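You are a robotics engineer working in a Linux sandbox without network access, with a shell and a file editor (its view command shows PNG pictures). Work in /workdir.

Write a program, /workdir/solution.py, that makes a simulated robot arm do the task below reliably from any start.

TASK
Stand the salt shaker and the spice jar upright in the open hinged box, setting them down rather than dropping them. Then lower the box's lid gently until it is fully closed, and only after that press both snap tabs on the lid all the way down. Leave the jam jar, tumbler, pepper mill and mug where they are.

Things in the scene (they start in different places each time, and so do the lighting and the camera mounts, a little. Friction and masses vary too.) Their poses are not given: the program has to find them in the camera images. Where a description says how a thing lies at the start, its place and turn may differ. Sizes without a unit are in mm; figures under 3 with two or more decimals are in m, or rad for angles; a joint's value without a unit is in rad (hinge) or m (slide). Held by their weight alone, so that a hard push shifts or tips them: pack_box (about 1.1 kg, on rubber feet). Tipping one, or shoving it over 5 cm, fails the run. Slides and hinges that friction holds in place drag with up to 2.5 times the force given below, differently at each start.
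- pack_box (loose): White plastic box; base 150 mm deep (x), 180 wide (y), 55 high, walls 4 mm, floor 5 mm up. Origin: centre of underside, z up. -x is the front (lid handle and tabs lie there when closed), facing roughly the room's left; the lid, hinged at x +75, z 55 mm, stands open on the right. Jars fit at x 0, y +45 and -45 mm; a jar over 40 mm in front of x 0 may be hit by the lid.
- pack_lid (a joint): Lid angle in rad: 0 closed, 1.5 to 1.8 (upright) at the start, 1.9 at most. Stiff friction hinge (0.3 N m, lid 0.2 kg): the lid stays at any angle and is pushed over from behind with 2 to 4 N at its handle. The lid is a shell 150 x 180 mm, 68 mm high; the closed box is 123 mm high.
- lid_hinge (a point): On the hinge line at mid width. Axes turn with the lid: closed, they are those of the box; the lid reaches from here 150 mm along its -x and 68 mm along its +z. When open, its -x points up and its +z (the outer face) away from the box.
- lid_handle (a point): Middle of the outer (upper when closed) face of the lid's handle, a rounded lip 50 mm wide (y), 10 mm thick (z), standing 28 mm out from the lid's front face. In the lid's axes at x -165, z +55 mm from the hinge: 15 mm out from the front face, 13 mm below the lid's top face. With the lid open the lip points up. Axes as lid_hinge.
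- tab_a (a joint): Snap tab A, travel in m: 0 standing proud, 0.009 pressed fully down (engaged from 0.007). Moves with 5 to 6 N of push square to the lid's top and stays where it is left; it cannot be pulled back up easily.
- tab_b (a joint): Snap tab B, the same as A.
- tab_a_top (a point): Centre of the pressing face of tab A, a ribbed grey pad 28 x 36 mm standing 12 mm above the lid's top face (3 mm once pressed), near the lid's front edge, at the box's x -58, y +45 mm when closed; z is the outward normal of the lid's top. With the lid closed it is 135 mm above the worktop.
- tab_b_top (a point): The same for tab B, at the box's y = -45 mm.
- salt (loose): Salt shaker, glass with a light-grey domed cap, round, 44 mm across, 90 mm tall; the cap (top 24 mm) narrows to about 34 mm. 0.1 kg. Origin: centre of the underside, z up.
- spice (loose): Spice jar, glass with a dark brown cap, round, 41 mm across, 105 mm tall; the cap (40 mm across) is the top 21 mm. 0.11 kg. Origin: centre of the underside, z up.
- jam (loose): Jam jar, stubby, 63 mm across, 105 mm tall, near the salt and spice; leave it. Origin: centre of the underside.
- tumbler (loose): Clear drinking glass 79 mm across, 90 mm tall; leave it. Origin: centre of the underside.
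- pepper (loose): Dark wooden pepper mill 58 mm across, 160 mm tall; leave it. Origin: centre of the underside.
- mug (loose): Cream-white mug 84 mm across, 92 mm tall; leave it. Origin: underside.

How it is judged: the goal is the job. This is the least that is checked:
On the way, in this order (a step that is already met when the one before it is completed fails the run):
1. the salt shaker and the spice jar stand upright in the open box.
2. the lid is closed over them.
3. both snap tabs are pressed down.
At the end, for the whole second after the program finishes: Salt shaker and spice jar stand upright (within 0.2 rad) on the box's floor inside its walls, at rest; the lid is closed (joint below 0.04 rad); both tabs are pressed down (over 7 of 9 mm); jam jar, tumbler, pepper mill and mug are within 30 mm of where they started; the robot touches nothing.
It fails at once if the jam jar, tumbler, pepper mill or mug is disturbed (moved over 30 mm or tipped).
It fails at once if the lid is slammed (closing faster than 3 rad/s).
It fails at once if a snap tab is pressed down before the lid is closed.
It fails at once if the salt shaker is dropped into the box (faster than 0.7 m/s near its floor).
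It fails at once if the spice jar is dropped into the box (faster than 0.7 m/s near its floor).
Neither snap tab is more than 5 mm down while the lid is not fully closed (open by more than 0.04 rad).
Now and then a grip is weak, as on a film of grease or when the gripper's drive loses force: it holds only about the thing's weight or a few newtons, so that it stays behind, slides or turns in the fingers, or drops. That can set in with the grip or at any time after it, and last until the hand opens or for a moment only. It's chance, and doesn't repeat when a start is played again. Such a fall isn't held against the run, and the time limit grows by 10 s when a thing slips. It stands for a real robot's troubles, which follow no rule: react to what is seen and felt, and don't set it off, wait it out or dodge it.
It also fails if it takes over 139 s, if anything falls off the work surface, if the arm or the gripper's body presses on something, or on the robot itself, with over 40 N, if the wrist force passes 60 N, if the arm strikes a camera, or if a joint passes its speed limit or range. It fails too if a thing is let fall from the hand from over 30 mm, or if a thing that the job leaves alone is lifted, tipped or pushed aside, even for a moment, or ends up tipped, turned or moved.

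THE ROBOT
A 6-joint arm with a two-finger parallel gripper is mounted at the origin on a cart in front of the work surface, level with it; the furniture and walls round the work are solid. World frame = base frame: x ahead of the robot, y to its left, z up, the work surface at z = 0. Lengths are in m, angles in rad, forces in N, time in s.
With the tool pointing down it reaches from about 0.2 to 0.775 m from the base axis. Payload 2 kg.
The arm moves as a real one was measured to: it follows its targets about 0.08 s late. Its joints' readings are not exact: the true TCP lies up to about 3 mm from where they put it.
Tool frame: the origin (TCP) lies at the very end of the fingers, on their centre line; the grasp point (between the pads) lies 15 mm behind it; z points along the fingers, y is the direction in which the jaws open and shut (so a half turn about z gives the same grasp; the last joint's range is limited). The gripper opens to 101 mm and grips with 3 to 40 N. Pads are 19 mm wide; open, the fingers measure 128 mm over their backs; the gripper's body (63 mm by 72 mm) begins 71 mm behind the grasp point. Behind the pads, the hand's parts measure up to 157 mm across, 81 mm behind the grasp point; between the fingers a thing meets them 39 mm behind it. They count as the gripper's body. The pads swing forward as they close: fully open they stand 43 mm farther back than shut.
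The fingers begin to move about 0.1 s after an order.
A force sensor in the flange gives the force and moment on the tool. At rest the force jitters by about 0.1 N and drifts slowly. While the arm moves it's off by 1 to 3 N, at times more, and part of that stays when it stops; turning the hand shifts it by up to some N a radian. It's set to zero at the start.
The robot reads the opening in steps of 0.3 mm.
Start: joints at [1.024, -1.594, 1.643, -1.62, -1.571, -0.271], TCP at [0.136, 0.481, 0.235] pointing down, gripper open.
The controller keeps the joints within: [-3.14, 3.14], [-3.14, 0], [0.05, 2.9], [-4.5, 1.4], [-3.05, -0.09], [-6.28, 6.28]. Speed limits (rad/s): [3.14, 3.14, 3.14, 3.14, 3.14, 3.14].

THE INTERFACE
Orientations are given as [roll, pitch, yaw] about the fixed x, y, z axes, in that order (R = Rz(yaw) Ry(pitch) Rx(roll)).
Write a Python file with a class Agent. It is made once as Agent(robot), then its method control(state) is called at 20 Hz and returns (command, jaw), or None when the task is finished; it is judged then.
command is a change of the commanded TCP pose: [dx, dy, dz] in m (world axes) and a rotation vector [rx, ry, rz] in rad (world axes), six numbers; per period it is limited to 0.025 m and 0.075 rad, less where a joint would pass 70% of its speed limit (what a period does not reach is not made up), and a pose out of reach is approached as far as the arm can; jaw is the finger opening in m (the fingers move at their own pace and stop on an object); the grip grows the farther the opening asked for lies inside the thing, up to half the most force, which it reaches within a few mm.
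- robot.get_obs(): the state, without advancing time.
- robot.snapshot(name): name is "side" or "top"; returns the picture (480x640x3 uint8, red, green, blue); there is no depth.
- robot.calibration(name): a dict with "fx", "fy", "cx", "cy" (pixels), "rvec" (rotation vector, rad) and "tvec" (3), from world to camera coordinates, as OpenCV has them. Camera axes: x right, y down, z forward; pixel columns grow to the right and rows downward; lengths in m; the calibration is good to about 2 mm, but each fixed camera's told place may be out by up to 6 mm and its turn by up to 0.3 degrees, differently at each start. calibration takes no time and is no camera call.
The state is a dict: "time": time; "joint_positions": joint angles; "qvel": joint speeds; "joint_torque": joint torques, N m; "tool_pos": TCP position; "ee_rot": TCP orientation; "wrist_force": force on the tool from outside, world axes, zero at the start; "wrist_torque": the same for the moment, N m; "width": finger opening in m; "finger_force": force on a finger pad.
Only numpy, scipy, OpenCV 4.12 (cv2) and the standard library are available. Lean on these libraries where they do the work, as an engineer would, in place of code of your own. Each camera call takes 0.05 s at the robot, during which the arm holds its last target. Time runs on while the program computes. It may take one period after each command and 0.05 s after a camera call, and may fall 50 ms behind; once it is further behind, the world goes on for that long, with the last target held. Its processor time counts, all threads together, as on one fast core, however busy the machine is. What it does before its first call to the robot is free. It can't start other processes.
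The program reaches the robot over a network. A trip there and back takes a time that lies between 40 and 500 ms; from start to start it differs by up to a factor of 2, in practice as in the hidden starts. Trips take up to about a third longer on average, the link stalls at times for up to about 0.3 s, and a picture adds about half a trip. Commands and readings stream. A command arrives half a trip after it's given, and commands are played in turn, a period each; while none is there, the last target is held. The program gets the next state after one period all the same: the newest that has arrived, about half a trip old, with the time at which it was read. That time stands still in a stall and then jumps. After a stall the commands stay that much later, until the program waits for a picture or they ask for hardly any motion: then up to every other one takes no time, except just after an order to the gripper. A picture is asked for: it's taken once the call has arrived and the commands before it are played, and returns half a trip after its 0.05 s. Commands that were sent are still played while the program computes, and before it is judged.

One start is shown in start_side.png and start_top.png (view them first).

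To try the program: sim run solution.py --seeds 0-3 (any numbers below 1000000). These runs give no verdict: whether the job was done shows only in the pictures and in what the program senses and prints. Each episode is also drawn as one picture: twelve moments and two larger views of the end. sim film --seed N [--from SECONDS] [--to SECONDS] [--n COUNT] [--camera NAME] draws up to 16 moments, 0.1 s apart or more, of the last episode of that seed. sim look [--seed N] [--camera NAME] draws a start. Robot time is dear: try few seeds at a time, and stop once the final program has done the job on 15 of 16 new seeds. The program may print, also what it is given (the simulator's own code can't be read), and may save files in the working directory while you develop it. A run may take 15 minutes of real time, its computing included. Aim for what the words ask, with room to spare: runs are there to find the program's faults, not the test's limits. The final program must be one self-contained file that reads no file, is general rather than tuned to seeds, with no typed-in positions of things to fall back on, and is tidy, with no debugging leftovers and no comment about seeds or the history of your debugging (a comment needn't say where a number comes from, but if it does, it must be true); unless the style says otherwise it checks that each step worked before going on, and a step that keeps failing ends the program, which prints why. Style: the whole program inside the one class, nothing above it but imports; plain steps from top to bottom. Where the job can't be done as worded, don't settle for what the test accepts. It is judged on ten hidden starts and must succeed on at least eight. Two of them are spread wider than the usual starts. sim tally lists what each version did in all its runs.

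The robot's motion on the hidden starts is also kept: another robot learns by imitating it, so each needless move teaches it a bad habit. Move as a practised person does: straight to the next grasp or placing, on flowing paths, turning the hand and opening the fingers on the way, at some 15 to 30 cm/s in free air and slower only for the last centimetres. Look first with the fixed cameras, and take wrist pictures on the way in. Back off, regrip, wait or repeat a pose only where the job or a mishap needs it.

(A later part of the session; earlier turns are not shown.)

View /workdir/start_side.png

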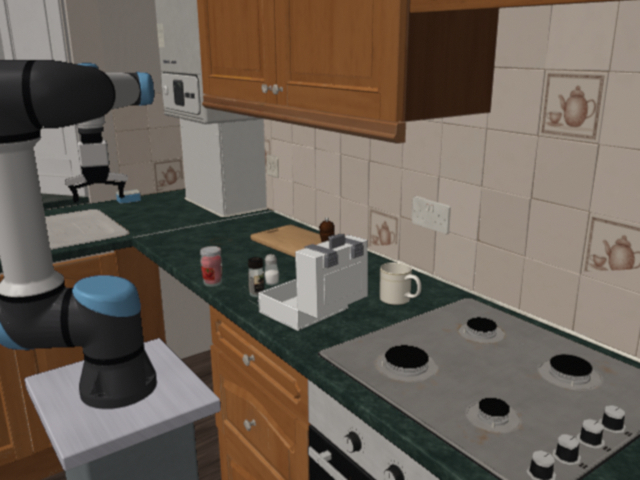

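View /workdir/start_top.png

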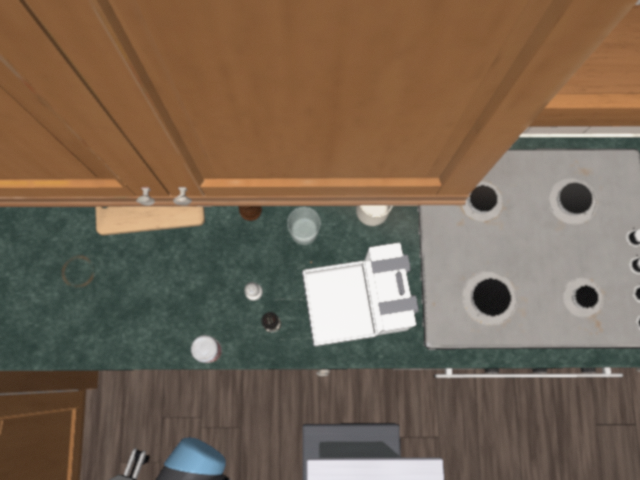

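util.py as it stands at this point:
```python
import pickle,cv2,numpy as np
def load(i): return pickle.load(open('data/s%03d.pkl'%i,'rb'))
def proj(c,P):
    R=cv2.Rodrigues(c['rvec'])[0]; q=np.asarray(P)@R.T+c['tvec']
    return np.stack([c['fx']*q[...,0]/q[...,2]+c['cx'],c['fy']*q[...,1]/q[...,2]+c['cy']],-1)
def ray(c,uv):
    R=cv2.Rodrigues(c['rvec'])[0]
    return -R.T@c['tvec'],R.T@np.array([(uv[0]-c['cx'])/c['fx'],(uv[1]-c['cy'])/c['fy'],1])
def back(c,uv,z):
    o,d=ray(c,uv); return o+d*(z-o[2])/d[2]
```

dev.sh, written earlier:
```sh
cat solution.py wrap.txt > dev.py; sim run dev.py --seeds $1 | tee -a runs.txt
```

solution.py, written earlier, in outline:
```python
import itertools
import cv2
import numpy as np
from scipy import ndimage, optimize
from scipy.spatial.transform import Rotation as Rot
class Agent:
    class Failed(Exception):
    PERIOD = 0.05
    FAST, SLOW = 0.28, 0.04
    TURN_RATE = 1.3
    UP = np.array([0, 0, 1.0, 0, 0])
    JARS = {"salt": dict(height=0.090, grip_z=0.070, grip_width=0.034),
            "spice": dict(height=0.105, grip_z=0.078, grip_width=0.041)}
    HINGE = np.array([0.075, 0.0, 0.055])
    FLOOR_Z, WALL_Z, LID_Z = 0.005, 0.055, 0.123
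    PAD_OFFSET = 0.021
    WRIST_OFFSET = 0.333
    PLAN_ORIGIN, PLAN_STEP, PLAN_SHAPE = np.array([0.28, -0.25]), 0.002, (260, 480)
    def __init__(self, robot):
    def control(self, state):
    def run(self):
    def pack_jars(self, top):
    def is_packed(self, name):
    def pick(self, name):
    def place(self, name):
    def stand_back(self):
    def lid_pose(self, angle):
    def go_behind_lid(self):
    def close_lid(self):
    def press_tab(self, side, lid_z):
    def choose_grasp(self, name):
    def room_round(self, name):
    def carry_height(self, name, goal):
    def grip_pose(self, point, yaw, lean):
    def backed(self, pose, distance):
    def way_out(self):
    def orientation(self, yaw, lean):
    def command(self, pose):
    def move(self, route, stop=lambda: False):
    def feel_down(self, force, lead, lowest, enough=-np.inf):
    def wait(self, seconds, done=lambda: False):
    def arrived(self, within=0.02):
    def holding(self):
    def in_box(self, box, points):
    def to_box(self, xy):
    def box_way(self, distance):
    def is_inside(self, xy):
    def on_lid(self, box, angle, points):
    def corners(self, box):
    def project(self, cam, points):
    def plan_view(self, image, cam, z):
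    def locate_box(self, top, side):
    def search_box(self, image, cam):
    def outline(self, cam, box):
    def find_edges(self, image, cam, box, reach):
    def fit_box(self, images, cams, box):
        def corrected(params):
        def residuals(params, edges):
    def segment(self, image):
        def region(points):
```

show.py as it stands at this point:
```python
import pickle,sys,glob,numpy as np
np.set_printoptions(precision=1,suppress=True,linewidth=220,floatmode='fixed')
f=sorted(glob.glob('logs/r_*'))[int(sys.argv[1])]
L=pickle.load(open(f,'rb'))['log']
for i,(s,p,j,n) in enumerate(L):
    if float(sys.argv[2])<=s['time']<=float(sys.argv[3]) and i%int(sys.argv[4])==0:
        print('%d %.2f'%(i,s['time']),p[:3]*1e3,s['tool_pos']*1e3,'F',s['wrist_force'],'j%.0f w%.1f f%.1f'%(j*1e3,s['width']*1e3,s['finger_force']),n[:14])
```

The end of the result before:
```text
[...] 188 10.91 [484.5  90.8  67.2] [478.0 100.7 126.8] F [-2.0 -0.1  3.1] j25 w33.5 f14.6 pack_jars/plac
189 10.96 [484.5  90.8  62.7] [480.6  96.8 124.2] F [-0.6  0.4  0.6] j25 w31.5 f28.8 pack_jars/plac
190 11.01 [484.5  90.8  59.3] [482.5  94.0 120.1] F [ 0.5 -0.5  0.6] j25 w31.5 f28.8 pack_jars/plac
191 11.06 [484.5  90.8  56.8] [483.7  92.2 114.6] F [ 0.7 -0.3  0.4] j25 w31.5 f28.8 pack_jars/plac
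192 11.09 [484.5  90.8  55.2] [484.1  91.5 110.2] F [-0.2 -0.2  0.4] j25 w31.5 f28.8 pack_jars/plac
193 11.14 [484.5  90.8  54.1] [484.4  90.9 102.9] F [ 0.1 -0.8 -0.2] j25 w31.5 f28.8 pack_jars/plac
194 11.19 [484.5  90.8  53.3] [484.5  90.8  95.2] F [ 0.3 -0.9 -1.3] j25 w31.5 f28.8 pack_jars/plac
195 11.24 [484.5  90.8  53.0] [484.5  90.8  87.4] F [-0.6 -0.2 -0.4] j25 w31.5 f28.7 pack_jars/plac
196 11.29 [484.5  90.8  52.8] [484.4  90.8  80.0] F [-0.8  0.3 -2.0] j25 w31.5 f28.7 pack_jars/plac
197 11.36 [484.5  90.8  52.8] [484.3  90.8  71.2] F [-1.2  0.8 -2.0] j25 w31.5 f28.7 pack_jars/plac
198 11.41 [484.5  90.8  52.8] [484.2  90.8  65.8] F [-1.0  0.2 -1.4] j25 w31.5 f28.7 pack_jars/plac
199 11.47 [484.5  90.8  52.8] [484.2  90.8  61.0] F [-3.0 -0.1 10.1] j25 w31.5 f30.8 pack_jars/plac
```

```bash
cd /workdir; sed -i 's/elif len(s._log)%100==0:/elif len(s._log)%4==0 and len(s._log)>1:/; s/pickle.dump(dict(log=s._log),open(s._f,.wb.))/pickle.dump(s._log[-4:],s._part); s._part.flush()/' wrap.txt
sed -i "s|        _Base.__init__(s,_Rob(robot,s))|        s._part=open(s._f.replace('r_','p_'),'wb'); print('LOG',s._f)\n        _Base.__init__(s,_Rob(robot,s))|; s|; print('LOG',s._f)$|&|" wrap.txt
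python3 - <<'E'
s=open('wrap.txt').read().replace("open(s._f,'wb')); print('LOG',s._f)","open(s._f,'wb'))")
open('wrap.txt','w').write(s)
s=open('show.py').read().replace("""f=sorted(glob.glob('logs/r_*'))[int(sys.argv[1])]
L=pickle.load(open(f,'rb'))['log']
""","""f=open(sorted(glob.glob('logs/p_*'))[int(sys.argv[1])] if sys.argv[1][0]=='-' else glob.glob('logs/p_*'+sys.argv[1]+'*')[0],'rb');L=[]
try:
    while 1: L+=pickle.load(f)
except Exception: pass
""").replace("n[:14]","n[-18:]")
open('show.py','w').write(s)
E
cat wrap.txt | tail -18; python3 - <<'E'
import pickle,glob,numpy as np
np.set_printoptions(precision=1,suppress=True,linewidth=220,floatmode='fixed')
for f in sorted(glob.glob('logs/r_*'))[1:]:
    d=pickle.load(open(f,'rb'))
    L=[l for l in d['log'] if l[3].startswith('close_lid')]
    if not L or 'box' not in d: continue
    print(f[-10:],d['box'][3].round(2)); F=np.array([l[0]['wrist_force'] for l in L]);F-=F[:4].mean(0)
    print(' y',F[10:60:3,1]);print(' z',F[10:60:3,2])
E
sh dev.sh 15 | grep -v drawn; python3 show.py -1 15.8 19 1
```

```text
    def snapshot(s, n):
        im=s.r.snapshot(n); s.a._pics.append((s.a.state['time'],n,im,s.r.calibration(n))); return im
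    def __getattr__(s,k): return getattr(s.r,k)
class Agent(_Base):
    def __init__(s, robot):
        s._pics=[]; s._log=[]; s._f='logs/r_%d.pkl'%time.time_ns()
        s._part=open(s._f.replace('r_','p_'),'wb'); print('LOG',s._f)
        _Base.__init__(s,_Rob(robot,s))
    def control(s, st):
        out=_Base.control(s,st)
        g=s.script; names=[]
        while g is not None and getattr(g,'gi_frame',None): names.append(g.gi_code.co_name); g=g.gi_yieldfrom
        s._log.append((dict(st),s.pose.copy(),s.jaw,'/'.join(names[1:])))
        if out is None:
            s.robot.snapshot('top'); s.robot.snapshot('side')
            pickle.dump(dict(log=s._log,pics=s._pics,box=getattr(s,'box',None),cams=getattr(s,'cams',None)),open(s._f,'wb'))
        elif len(s._log)%4==0 and len(s._log)>1: pickle.dump(s._log[-4:],s._part); s._part.flush()
        return out
028438.pkl 1.67
 y [-0.6 -0.6 -0.3 -8.3 -6.1 -7.5 -5.2 -4.0 -4.3 -4.1 -3.0 -2.8 -1.2 -1.6  0.2 -1.0 -0.9]
 z [ 0.5 -0.5 -0.2  7.7  8.2  9.6 11.1  7.7  1.3 -0.1  0.1  0.6  0.9  1.4  2.0  1.4  1.6]
908497.pkl 1.53
 y [ 0.2 -0.6 -0.5 -3.0 -9.0 -6.9 -2.4 -4.1 -4.2 -4.5 -3.2 -3.2 -3.1 -1.8 -1.7 -1.3 -1.6]
 z [ 0.2 -0.8 -1.8 -2.5 10.2 11.7  8.9  5.2 -1.2 -0.2  0.2  0.3  0.3  0.2  1.5  1.5  1.7]
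602102.pkl 1.65
 y [  0.2  -0.2  -1.0  -1.0 -10.5 -10.3  -9.3  -6.5  -3.9  -3.1  -3.1  -3.8  -2.7  -3.5  -2.4  -1.2  -2.0]
 z [-0.3 -0.4 -0.6  0.2 10.8 11.0 10.8 13.8 13.1  7.5  3.6  0.4  0.5  0.3  1.8  1.6  1.1]
436415.pkl 1.65
 y [-0.6 -0.2 -1.9 -1.2 -6.7 -8.0 -7.8 -7.8 -4.9 -2.1 -1.1  0.7  2.2  3.0  4.5  5.8  5.8]
 z [ 0.3 -0.7 -0.6 -0.8  1.1 -0.1  9.1  9.4 11.8 11.1 10.5 10.4 11.0  9.8  6.4  6.3  6.2]
578217.pkl 1.56
 y [-0.0  0.6 -0.3 -8.8 -8.6 -8.0 -5.0 -3.8 -4.1 -5.3 -3.9 -2.0 -2.2 -2.1 -2.2 -2.0 -1.6]
 z [-0.6 -1.2 -0.6 10.5  9.4 13.0 10.7  4.5 -1.1 -0.2 -0.8  0.0  0.8  1.9  0.8  0.8  1.8]
815563.pkl 1.54
 y [ 0.3 -0.8 -0.7 -8.2 -8.7 -6.7 -5.0 -3.2 -3.3 -3.0 -3.0 -2.4 -2.9 -1.3 -1.5 -1.1 -1.2]
 z [-0.2 -0.0 -1.2  4.1  9.6 11.4  8.7  1.8 -1.6 -0.2  0.2  1.2  1.0  0.6  1.1  1.7  1.9]
448088.pkl 1.59
 y [ 0.3  0.1 -0.4 -8.2 -7.1 -6.2 -4.3 -2.9 -3.6 -3.1 -3.2 -1.5 -1.7 -1.6 -1.1 -1.2 -1.4]
 z [-0.0 -0.4  0.3  7.8  9.8 10.4  7.2  3.5  0.2 -0.3  1.4  0.1  0.7  0.0  0.4  2.0  1.7]
186776.pkl 1.78
 y [ -0.0  -1.3  -1.2 -17.4 -16.0 -12.1  -8.7  -6.4  -6.0  -5.3  -6.3  -5.1  -4.4  -3.6  -3.2  -3.1  -2.2]
 z [-0.4 -0.9 -1.1 12.8 13.7 10.5 10.1  9.6  5.0 -0.7 -0.6 -0.7 -0.0  1.0  0.6  1.3  1.3]
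seed 15: stopped at 18.23 s: the arm or the gripper's body pressed on something with over 40 N (gripper body on tab_b_c0) (18.23 s, 0.22 s of it while the program computed)
  peaks (forces smoothed over 0.04 s; joint_speed as a share of its limit): {'wrist_N': 36.95, 'joint_speed': 0.3}
  printed:
    LOG logs/r_1799229747181815450.pkl
    box [ 0.52917268  0.05141206 -1.75650734  1.60646332]
    {'salt': (array([0.408, 0.403]), None), 'spice': (array([0.48 , 0.196]), None)}
    spice [0.47997479 0.19627311] 0.3000000000000014 0.0 0.040044 19.64496910572052
    placed True [-6.09845542  1.96328664 22.03971425] 0.040044 0.0015622409812719312
    salt [0.40769658 0.40269658] 1.3000000000000023 0.0 0.03408 17.597702070779633
    placed True [-2.34492024 -0.33580542  7.6144232 ] 0.03408 -0.0007363697439535313
    {'salt': (array([0.488, 0.065]), None), 'spice': (array([0.576, 0.047]), None)}
1 run
287 15.87 [ 496.5 -122.6  192.5] [ 496.4 -123.0  192.5] F [-0.2 -0.1  0.6] j0 w-0.0 f0.0 close_lid/move
288 15.93 [ 496.6 -121.9  192.6] [ 496.4 -123.0  192.5] F [0.1 0.0 0.5] j0 w-0.0 f0.0 close_lid/move
289 15.97 [ 496.9 -120.5  192.8] [ 496.4 -123.0  192.5] F [0.1 0.0 0.8] j0 w-0.0 f0.0 close_lid/move
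290 16.02 [ 497.3 -118.5  193.1] [ 496.4 -123.0  192.5] F [ 0.0 -0.1  0.5] j0 w-0.0 f0.0 close_lid/move
291 16.07 [ 497.8 -115.8  193.5] [ 496.4 -123.0  192.5] F [-0.1  0.1  0.6] j0 w-0.0 f0.0 close_lid/move
292 16.12 [ 498.3 -112.7  193.9] [ 496.4 -123.0  192.5] F [-0.1 -0.1  0.7] j0 w-0.0 f0.0 close_lid/move
293 16.13 [ 499.0 -109.4  194.4] [ 496.4 -123.0  192.5] F [-0.2 -0.1  0.6] j0 w-0.0 f0.0 close_lid/move
294 16.18 [ 499.6 -105.9  194.9] [ 496.4 -122.9  192.5] F [0.1 0.0 0.5] j0 w-0.0 f0.0 close_lid/move
295 16.25 [ 500.3 -102.2  195.6] [ 496.4 -122.7  192.5] F [ 0.1 -0.1  0.5] j0 w-0.0 f0.0 close_lid/move
296 16.30 [501.1 -98.1 196.4] [ 496.5 -122.3  192.6] F [-0.1 -0.1  0.1] j0 w-0.0 f0.0 close_lid/move
297 16.35 [502.0 -93.4 197.7] [ 496.7 -121.3  192.7] F [-0.3 -0.1  0.6] j0 w-0.0 f0.0 close_lid/move
298 16.42 [503.0 -88.0 199.2] [ 497.1 -119.0  193.0] F [-0.7  0.0  0.1] j0 w-0.0 f0.0 close_lid/move
299 16.47 [504.1 -81.9 201.0] [ 497.6 -116.6  193.4] F [ 0.2 -0.2  0.1] j0 w-0.0 f0.0 close_lid/move
300 16.52 [505.4 -75.2 202.8] [ 498.2 -113.7  193.8] F [-0.5 -0.0  0.0] j0 w-0.0 f0.0 close_lid/move
301 16.57 [506.7 -68.2 204.5] [ 498.8 -110.5  194.2] F [-0.2 -0.2 -0.0] j0 w-0.0 f0.0 close_lid/move
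302 16.62 [508.1 -61.0 206.0] [ 499.4 -107.0  194.7] F [-0.5 -0.2  0.0] j0 w-0.0 f0.0 close_lid/move
303 16.67 [509.4 -53.7 207.1] [ 500.0 -103.9  195.5] F [-2.2 -7.8  3.3] j0 w0.0 f3.6 close_lid/move
304 16.70 [510.8 -46.4 207.8] [ 500.5 -101.6  196.1] F [-1.4 -8.1  2.9] j0 w0.0 f3.6 close_lid/move
305 16.75 [512.2 -39.1 208.3] [501.3 -97.3 197.1] F [-1.8 -6.1  0.3] j0 w-0.0 f3.0 close_lid/move
306 16.80 [513.5 -31.8 208.4] [502.2 -92.5 198.3] F [-1.1 -5.1 -0.0] j0 w-0.0 f2.6 close_lid/move
307 16.87 [514.9 -24.4 208.2] [503.3 -86.2 200.0] F [-1.1 -6.7 -0.1] j0 w-0.0 f3.0 close_lid/move
308 16.92 [516.3 -17.1 207.7] [504.5 -80.3 201.6] F [-2.4 -7.0  0.2] j0 w-0.0 f3.0 close_lid/move
309 16.93 [517.7  -9.8 206.9] [504.9 -78.1 202.2] F [-2.2 -6.9 -0.1] j0 w-0.0 f2.9 close_lid/move
310 16.93 [519.0  -2.5 205.8] [504.9 -78.1 202.2] F [-2.2 -6.9 -0.1] j0 w-0.0 f2.9 close_lid/move
311 16.98 [520.4   4.7 204.3] [506.2 -71.3 203.9] F [-1.0 -6.7  1.7] j0 w-0.0 f2.9 close_lid/move
312 17.03 [521.7  11.8 202.5] [507.6 -64.2 205.5] F [-0.7 -5.9  0.5] j0 w-0.0 f2.8 close_lid/move
313 17.15 [523.0  18.8 200.4] [510.8 -47.3 207.8] F [-0.8 -5.8  0.9] j0 w-0.0 f2.8 close_lid/move
314 17.18 [524.3  25.7 197.9] [511.7 -42.4 208.1] F [-1.6 -5.2  0.0] j0 w-0.0 f2.8 close_lid/move
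315 17.23 [525.6  32.5 195.0] [513.1 -35.0 208.4] F [-1.7 -6.2 -0.2] j0 w-0.0 f2.8 close_lid/move
316 17.32 [526.9  39.2 191.9] [515.6 -21.6 208.0] F [-2.3 -6.5  0.5] j0 w-0.0 f2.8 close_lid/move
317 17.38 [528.1  45.6 188.4] [517.0 -14.2 207.3] F [-2.3 -6.7  1.3] j0 w-0.0 f2.8 close_lid/move
318 17.43 [529.3  52.0 184.5] [518.3  -7.0 206.4] F [-2.4 -6.0 -0.2] j0 w-0.0 f2.7 close_lid/move
319 17.48 [530.4  58.1 180.4] [519.7   0.3 205.0] F [-1.0 -6.8 -0.1] j0 w-0.0 f2.7 close_lid/move
320 17.52 [531.5  64.0 176.0] [520.8   6.2 203.6] F [-1.7 -6.2 -0.8] j0 w-0.0 f2.7 close_lid/move
321 17.57 [532.6  69.7 171.3] [522.1  13.3 201.7] F [-1.1 -6.4 -0.7] j0 w-0.0 f2.7 close_lid/move
322 17.62 [533.6  75.2 166.3] [523.5  20.3 199.5] F [-1.4 -5.7  0.4] j0 w-0.0 f2.7 close_lid/move
323 17.64 [534.6  80.4 161.1] [524.1  23.8 198.2] F [-1.5 -4.8  0.4] j0 w-0.0 f2.7 close_lid/move
324 17.69 [535.5  85.2 155.9] [525.5  30.4 195.6] F [-2.7 -9.5 10.6] j0 w0.0 f5.2 close_lid/move
325 17.74 [536.3  89.5 150.8] [527.1  36.6 193.1] F [ -2.2 -10.8  10.8] j0 w0.0 f5.3 close_lid/move
326 17.82 [537.0  93.2 146.3] [528.8  45.7 188.3] F [ -2.4 -10.6  11.2] j0 w0.0 f5.3 close_lid/move
327 17.88 [537.6  96.1 142.4] [530.2  52.4 184.1] F [ -3.7 -12.4  14.0] j0 w0.0 f6.7 close_lid/move
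328 17.93 [538.0  98.2 139.3] [531.5  58.2 180.0] F [ -2.9 -12.1  13.4] j0 w0.0 f6.3 close_lid/move
329 17.98 [538.3  99.8 136.9] [532.5  64.2 175.5] F [ -2.9 -10.4  13.0] j0 w0.0 f5.6 close_lid/move
330 18.02 [538.5 101.0 135.0] [533.4  69.0 171.4] F [ -2.6 -10.9  12.9] j0 w0.0 f5.7 close_lid/move
331 18.07 [538.7 102.1 133.2] [534.4  74.4 166.4] F [ -2.8 -10.4  12.3] j0 w0.0 f5.8 close_lid/move
```

```bash
cd /workdir; sim film --seed 15 --from 16.6 --to 18.2 --n 4; cat > t6.py <<'E'
from util import *; from solution import *; import glob,sys
np.set_printoptions(precision=1,suppress=True,linewidth=200)
for f in sorted(glob.glob('logs/r_*'))[int(sys.argv[1]):]:
    d=pickle.load(open(f,'rb'))
    if 'pics' not in d or not any(l[3].startswith('close_lid') for l in d['log']): continue
    a=Agent(None);box=d['box'];cam=d['cams'][1];im=d['pics'][-1][2]
    white=im.min(2).astype(float);best=None
    def pts(p):
        b=np.r_[box[:2]+p[:2],box[2]+p[2]]
        return a.project(cam,a.in_box(b,list(itertools.product((-.075,.075),(-.09,.09),(0,.123)))))
    def score(p):
        px=np.float32(pts(p));h=cv2.convexHull(px)[:,0];s=[]
        for u,v in zip(h,np.roll(h,-1,0)):
            e=v-u;n=np.array([e[1],-e[0]])/np.linalg.norm(e);q=u+np.linspace(.1,.9,20)[:,None]*e
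            g=lambda q:ndimage.map_coordinates(white,q.T[::-1],order=1)
            s.append(np.clip(g(q-n*1.2)-g(q+n*1.2),-10,60))
        return -np.mean(s)
    r=min((optimize.minimize(score,[0,y,0],method='Nelder-Mead',options=dict(initial_simplex=np.array([0,y,0])+np.array([[0,0,0],[.004,0,0],[0,.004,0],[0,0,.03]]))) for y in (0,.01,.02,.035)),key=lambda r:r.fun)
    print(f[-10:],'box moved mm/mrad',r.x*1e3,round(r.fun))
E
python3 t6.py 0
```

```bash
cd /workdir; ls -t pics | head -1; cp pics/$(ls -t pics | head -1) pics/cur.png
```

View /workdir/pics/cur.png

```text
picture: /workdir/pics/part_2_15.png
084760.pkl box moved mm/mrad [-0.9 -0.7 17.4] -52
028438.pkl box moved mm/mrad [ 0.4  0.9 -5. ] -55
908497.pkl box moved mm/mrad [-0.7 -0.5 15.1] -56
602102.pkl box moved mm/mrad [ 0.1  0.7 -9.8] -54
436415.pkl box moved mm/mrad [-1.9  6.9 -2.5] -40
578217.pkl box moved mm/mrad [-0.   0.1 -3.5] -53
815563.pkl box moved mm/mrad [-1.1 -1.2 -1.6] -50
448088.pkl box moved mm/mrad [-0.5  0.3  4.5] -57
186776.pkl box moved mm/mrad [-0.6  0.4 10.9] -55
```

```text
part_2_15.png
```

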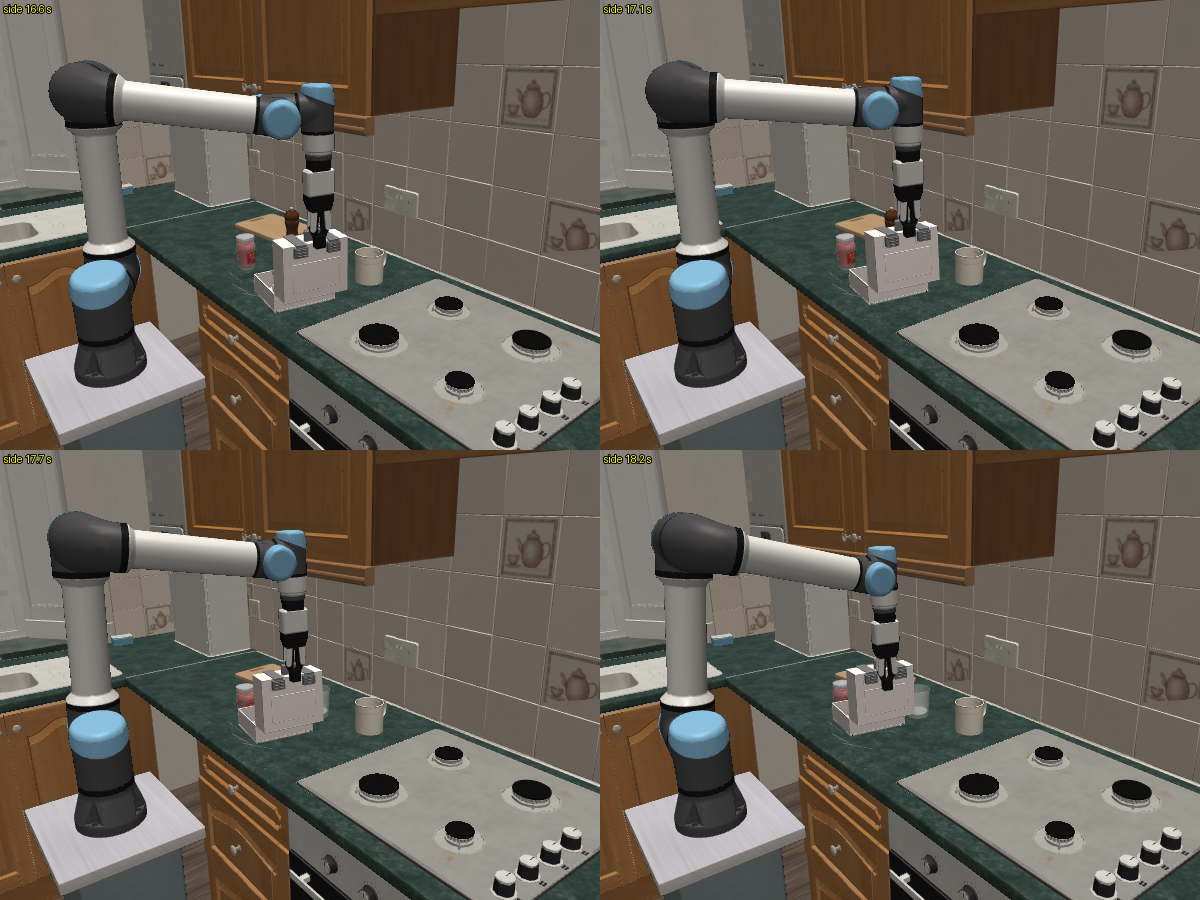

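```bash
cd /workdir; cat > exp.txt <<'E'
class Agent(Agent):
    def pack_jars(self, top):
        self.find_jars(top)
        for name in ('spice','salt'):
            jar, xy = self.JARS[name], self.jars[name]["xy"]
            yaw, lean = self.choose_grasp(name)
            grasp = self.grip_pose(np.r_[xy, jar["grip_z"]], yaw, lean)
            yield from self.move(self.way_out() + [(self.backed(grasp, 0.08), self.FAST, 0.072),(self.backed(grasp, 0.01), 0.2), (grasp, 0.08)])
            w={'spice':.041,'salt':.035}[name]
            for d in (0,.001,.002,.003,.004,.003,.002,.001):
                self.jaw=w-d; yield from self.wait(1.3 if d==0 else .8); print(name,self.jaw,self.state['width'],self.state['finger_force'],self.state['wrist_force'].round(1))
            self.jaw=.055; yield from self.wait(.4)
            yield from self.move([(grasp+.012*self.UP,.1)])
            self.jaw=w-(.002 if name=='spice' else .0035); yield from self.wait(1.2);print('regrip',self.state['width'],self.state['finger_force'])
            for k in range(4):
                yield from self.move([(self.pose-.003*self.UP,.04)]); yield from self.wait(.6)
                print('push',self.state['width'],self.state['finger_force'],self.state['wrist_force'].round(1))
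            self.jaw=.06; yield from self.wait(.3)
        raise self.Failed('end')
E
cat solution.py exp.txt wrap.txt > exp.py; sim run exp.py --seeds 13
```

```text
seed 13: ran (35.13 s, 0.22 s of it while the program computed)
  peaks (forces smoothed over 0.04 s; joint_speed as a share of its limit): {'wrist_N': 59.46, 'joint_speed': 0.49}
  printed:
    LOG logs/r_1799230015495220402.pkl
    box [ 0.51861605  0.03586726 -1.67184127  1.5871719 ]
    spice 0.041 0.040896 0.2567601017653942 [ 0.3 -0.9  0.9]
    spice 0.04 0.040612 8.678750842809677 [ 0.2 -1.4  1.9]
    spice 0.039 0.040044 19.014994204044342 [-0.2 -1.1  2.6]
    spice 0.038 0.040044 19.014644622802734 [-0.2 -1.   2.6]
    spice 0.037000000000000005 0.040044 19.01543229818344 [-0.  -1.   2.8]
    spice 0.038 0.040044 19.015011191368103 [ 0.  -1.   2.5]
    spice 0.039 0.040044 19.015268683433533 [-0.1 -0.9  2.7]
    spice 0.04 0.040328 12.071495354175568 [ 0.7 -0.9  2.1]
    regrip 0.040044 18.80432481179014
    push 0.040044 21.460935906507075 [-8.1 -6.3 32.9]
    push 0.040044 22.546633891761303 [-11.3  -6.9  47.5]
    push 0.040044 22.784088514745235 [-12.8  -5.9  49.3]
    push 0.040328 22.655357831390575 [-13.6  -5.5  49.8]
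    salt 0.035 0.035216000000000004 1.4742899867314918 [ 2.  -2.   1.3]
    salt 0.034 0.034364000000000006 7.170471032441128 [ 1.6 -2.7  2.8]
    salt 0.033 0.033796 14.804587632330843 [ 0.9 -2.6  5. ]
    salt 0.032 0.033796 17.261971167556 [ 0.8 -2.9  5.4]
    salt 0.031000000000000003 0.033796 17.27104749143706 [ 0.9 -2.8  5.6]
    salt 0.032 0.033796 17.273863903915867 [ 0.8 -2.9  5.5]
    salt 0.033 0.033796 17.274540094263955 [ 0.5 -2.9  5.4]
    salt 0.034 0.034364000000000006 8.840953660633062 [ 1.6 -2.7  3. ]
    regrip 0.032376 16.611858871856384
    push 0.032376 20.308259027951863 [-4.5 -6.6 36.4]
    push 0.03266 23.825238349400024 [-5.8 -7.3 51.1]
    push 0.03266 24.92529445571563 [ -8.7 -11.2  55.6]
    push 0.032944 25.767969068092498 [ -8.4 -12.3  58.3]
    Giving up: end
seed 13 drawn, picture: /workdir/pics/film_38_13.png
1 run
```

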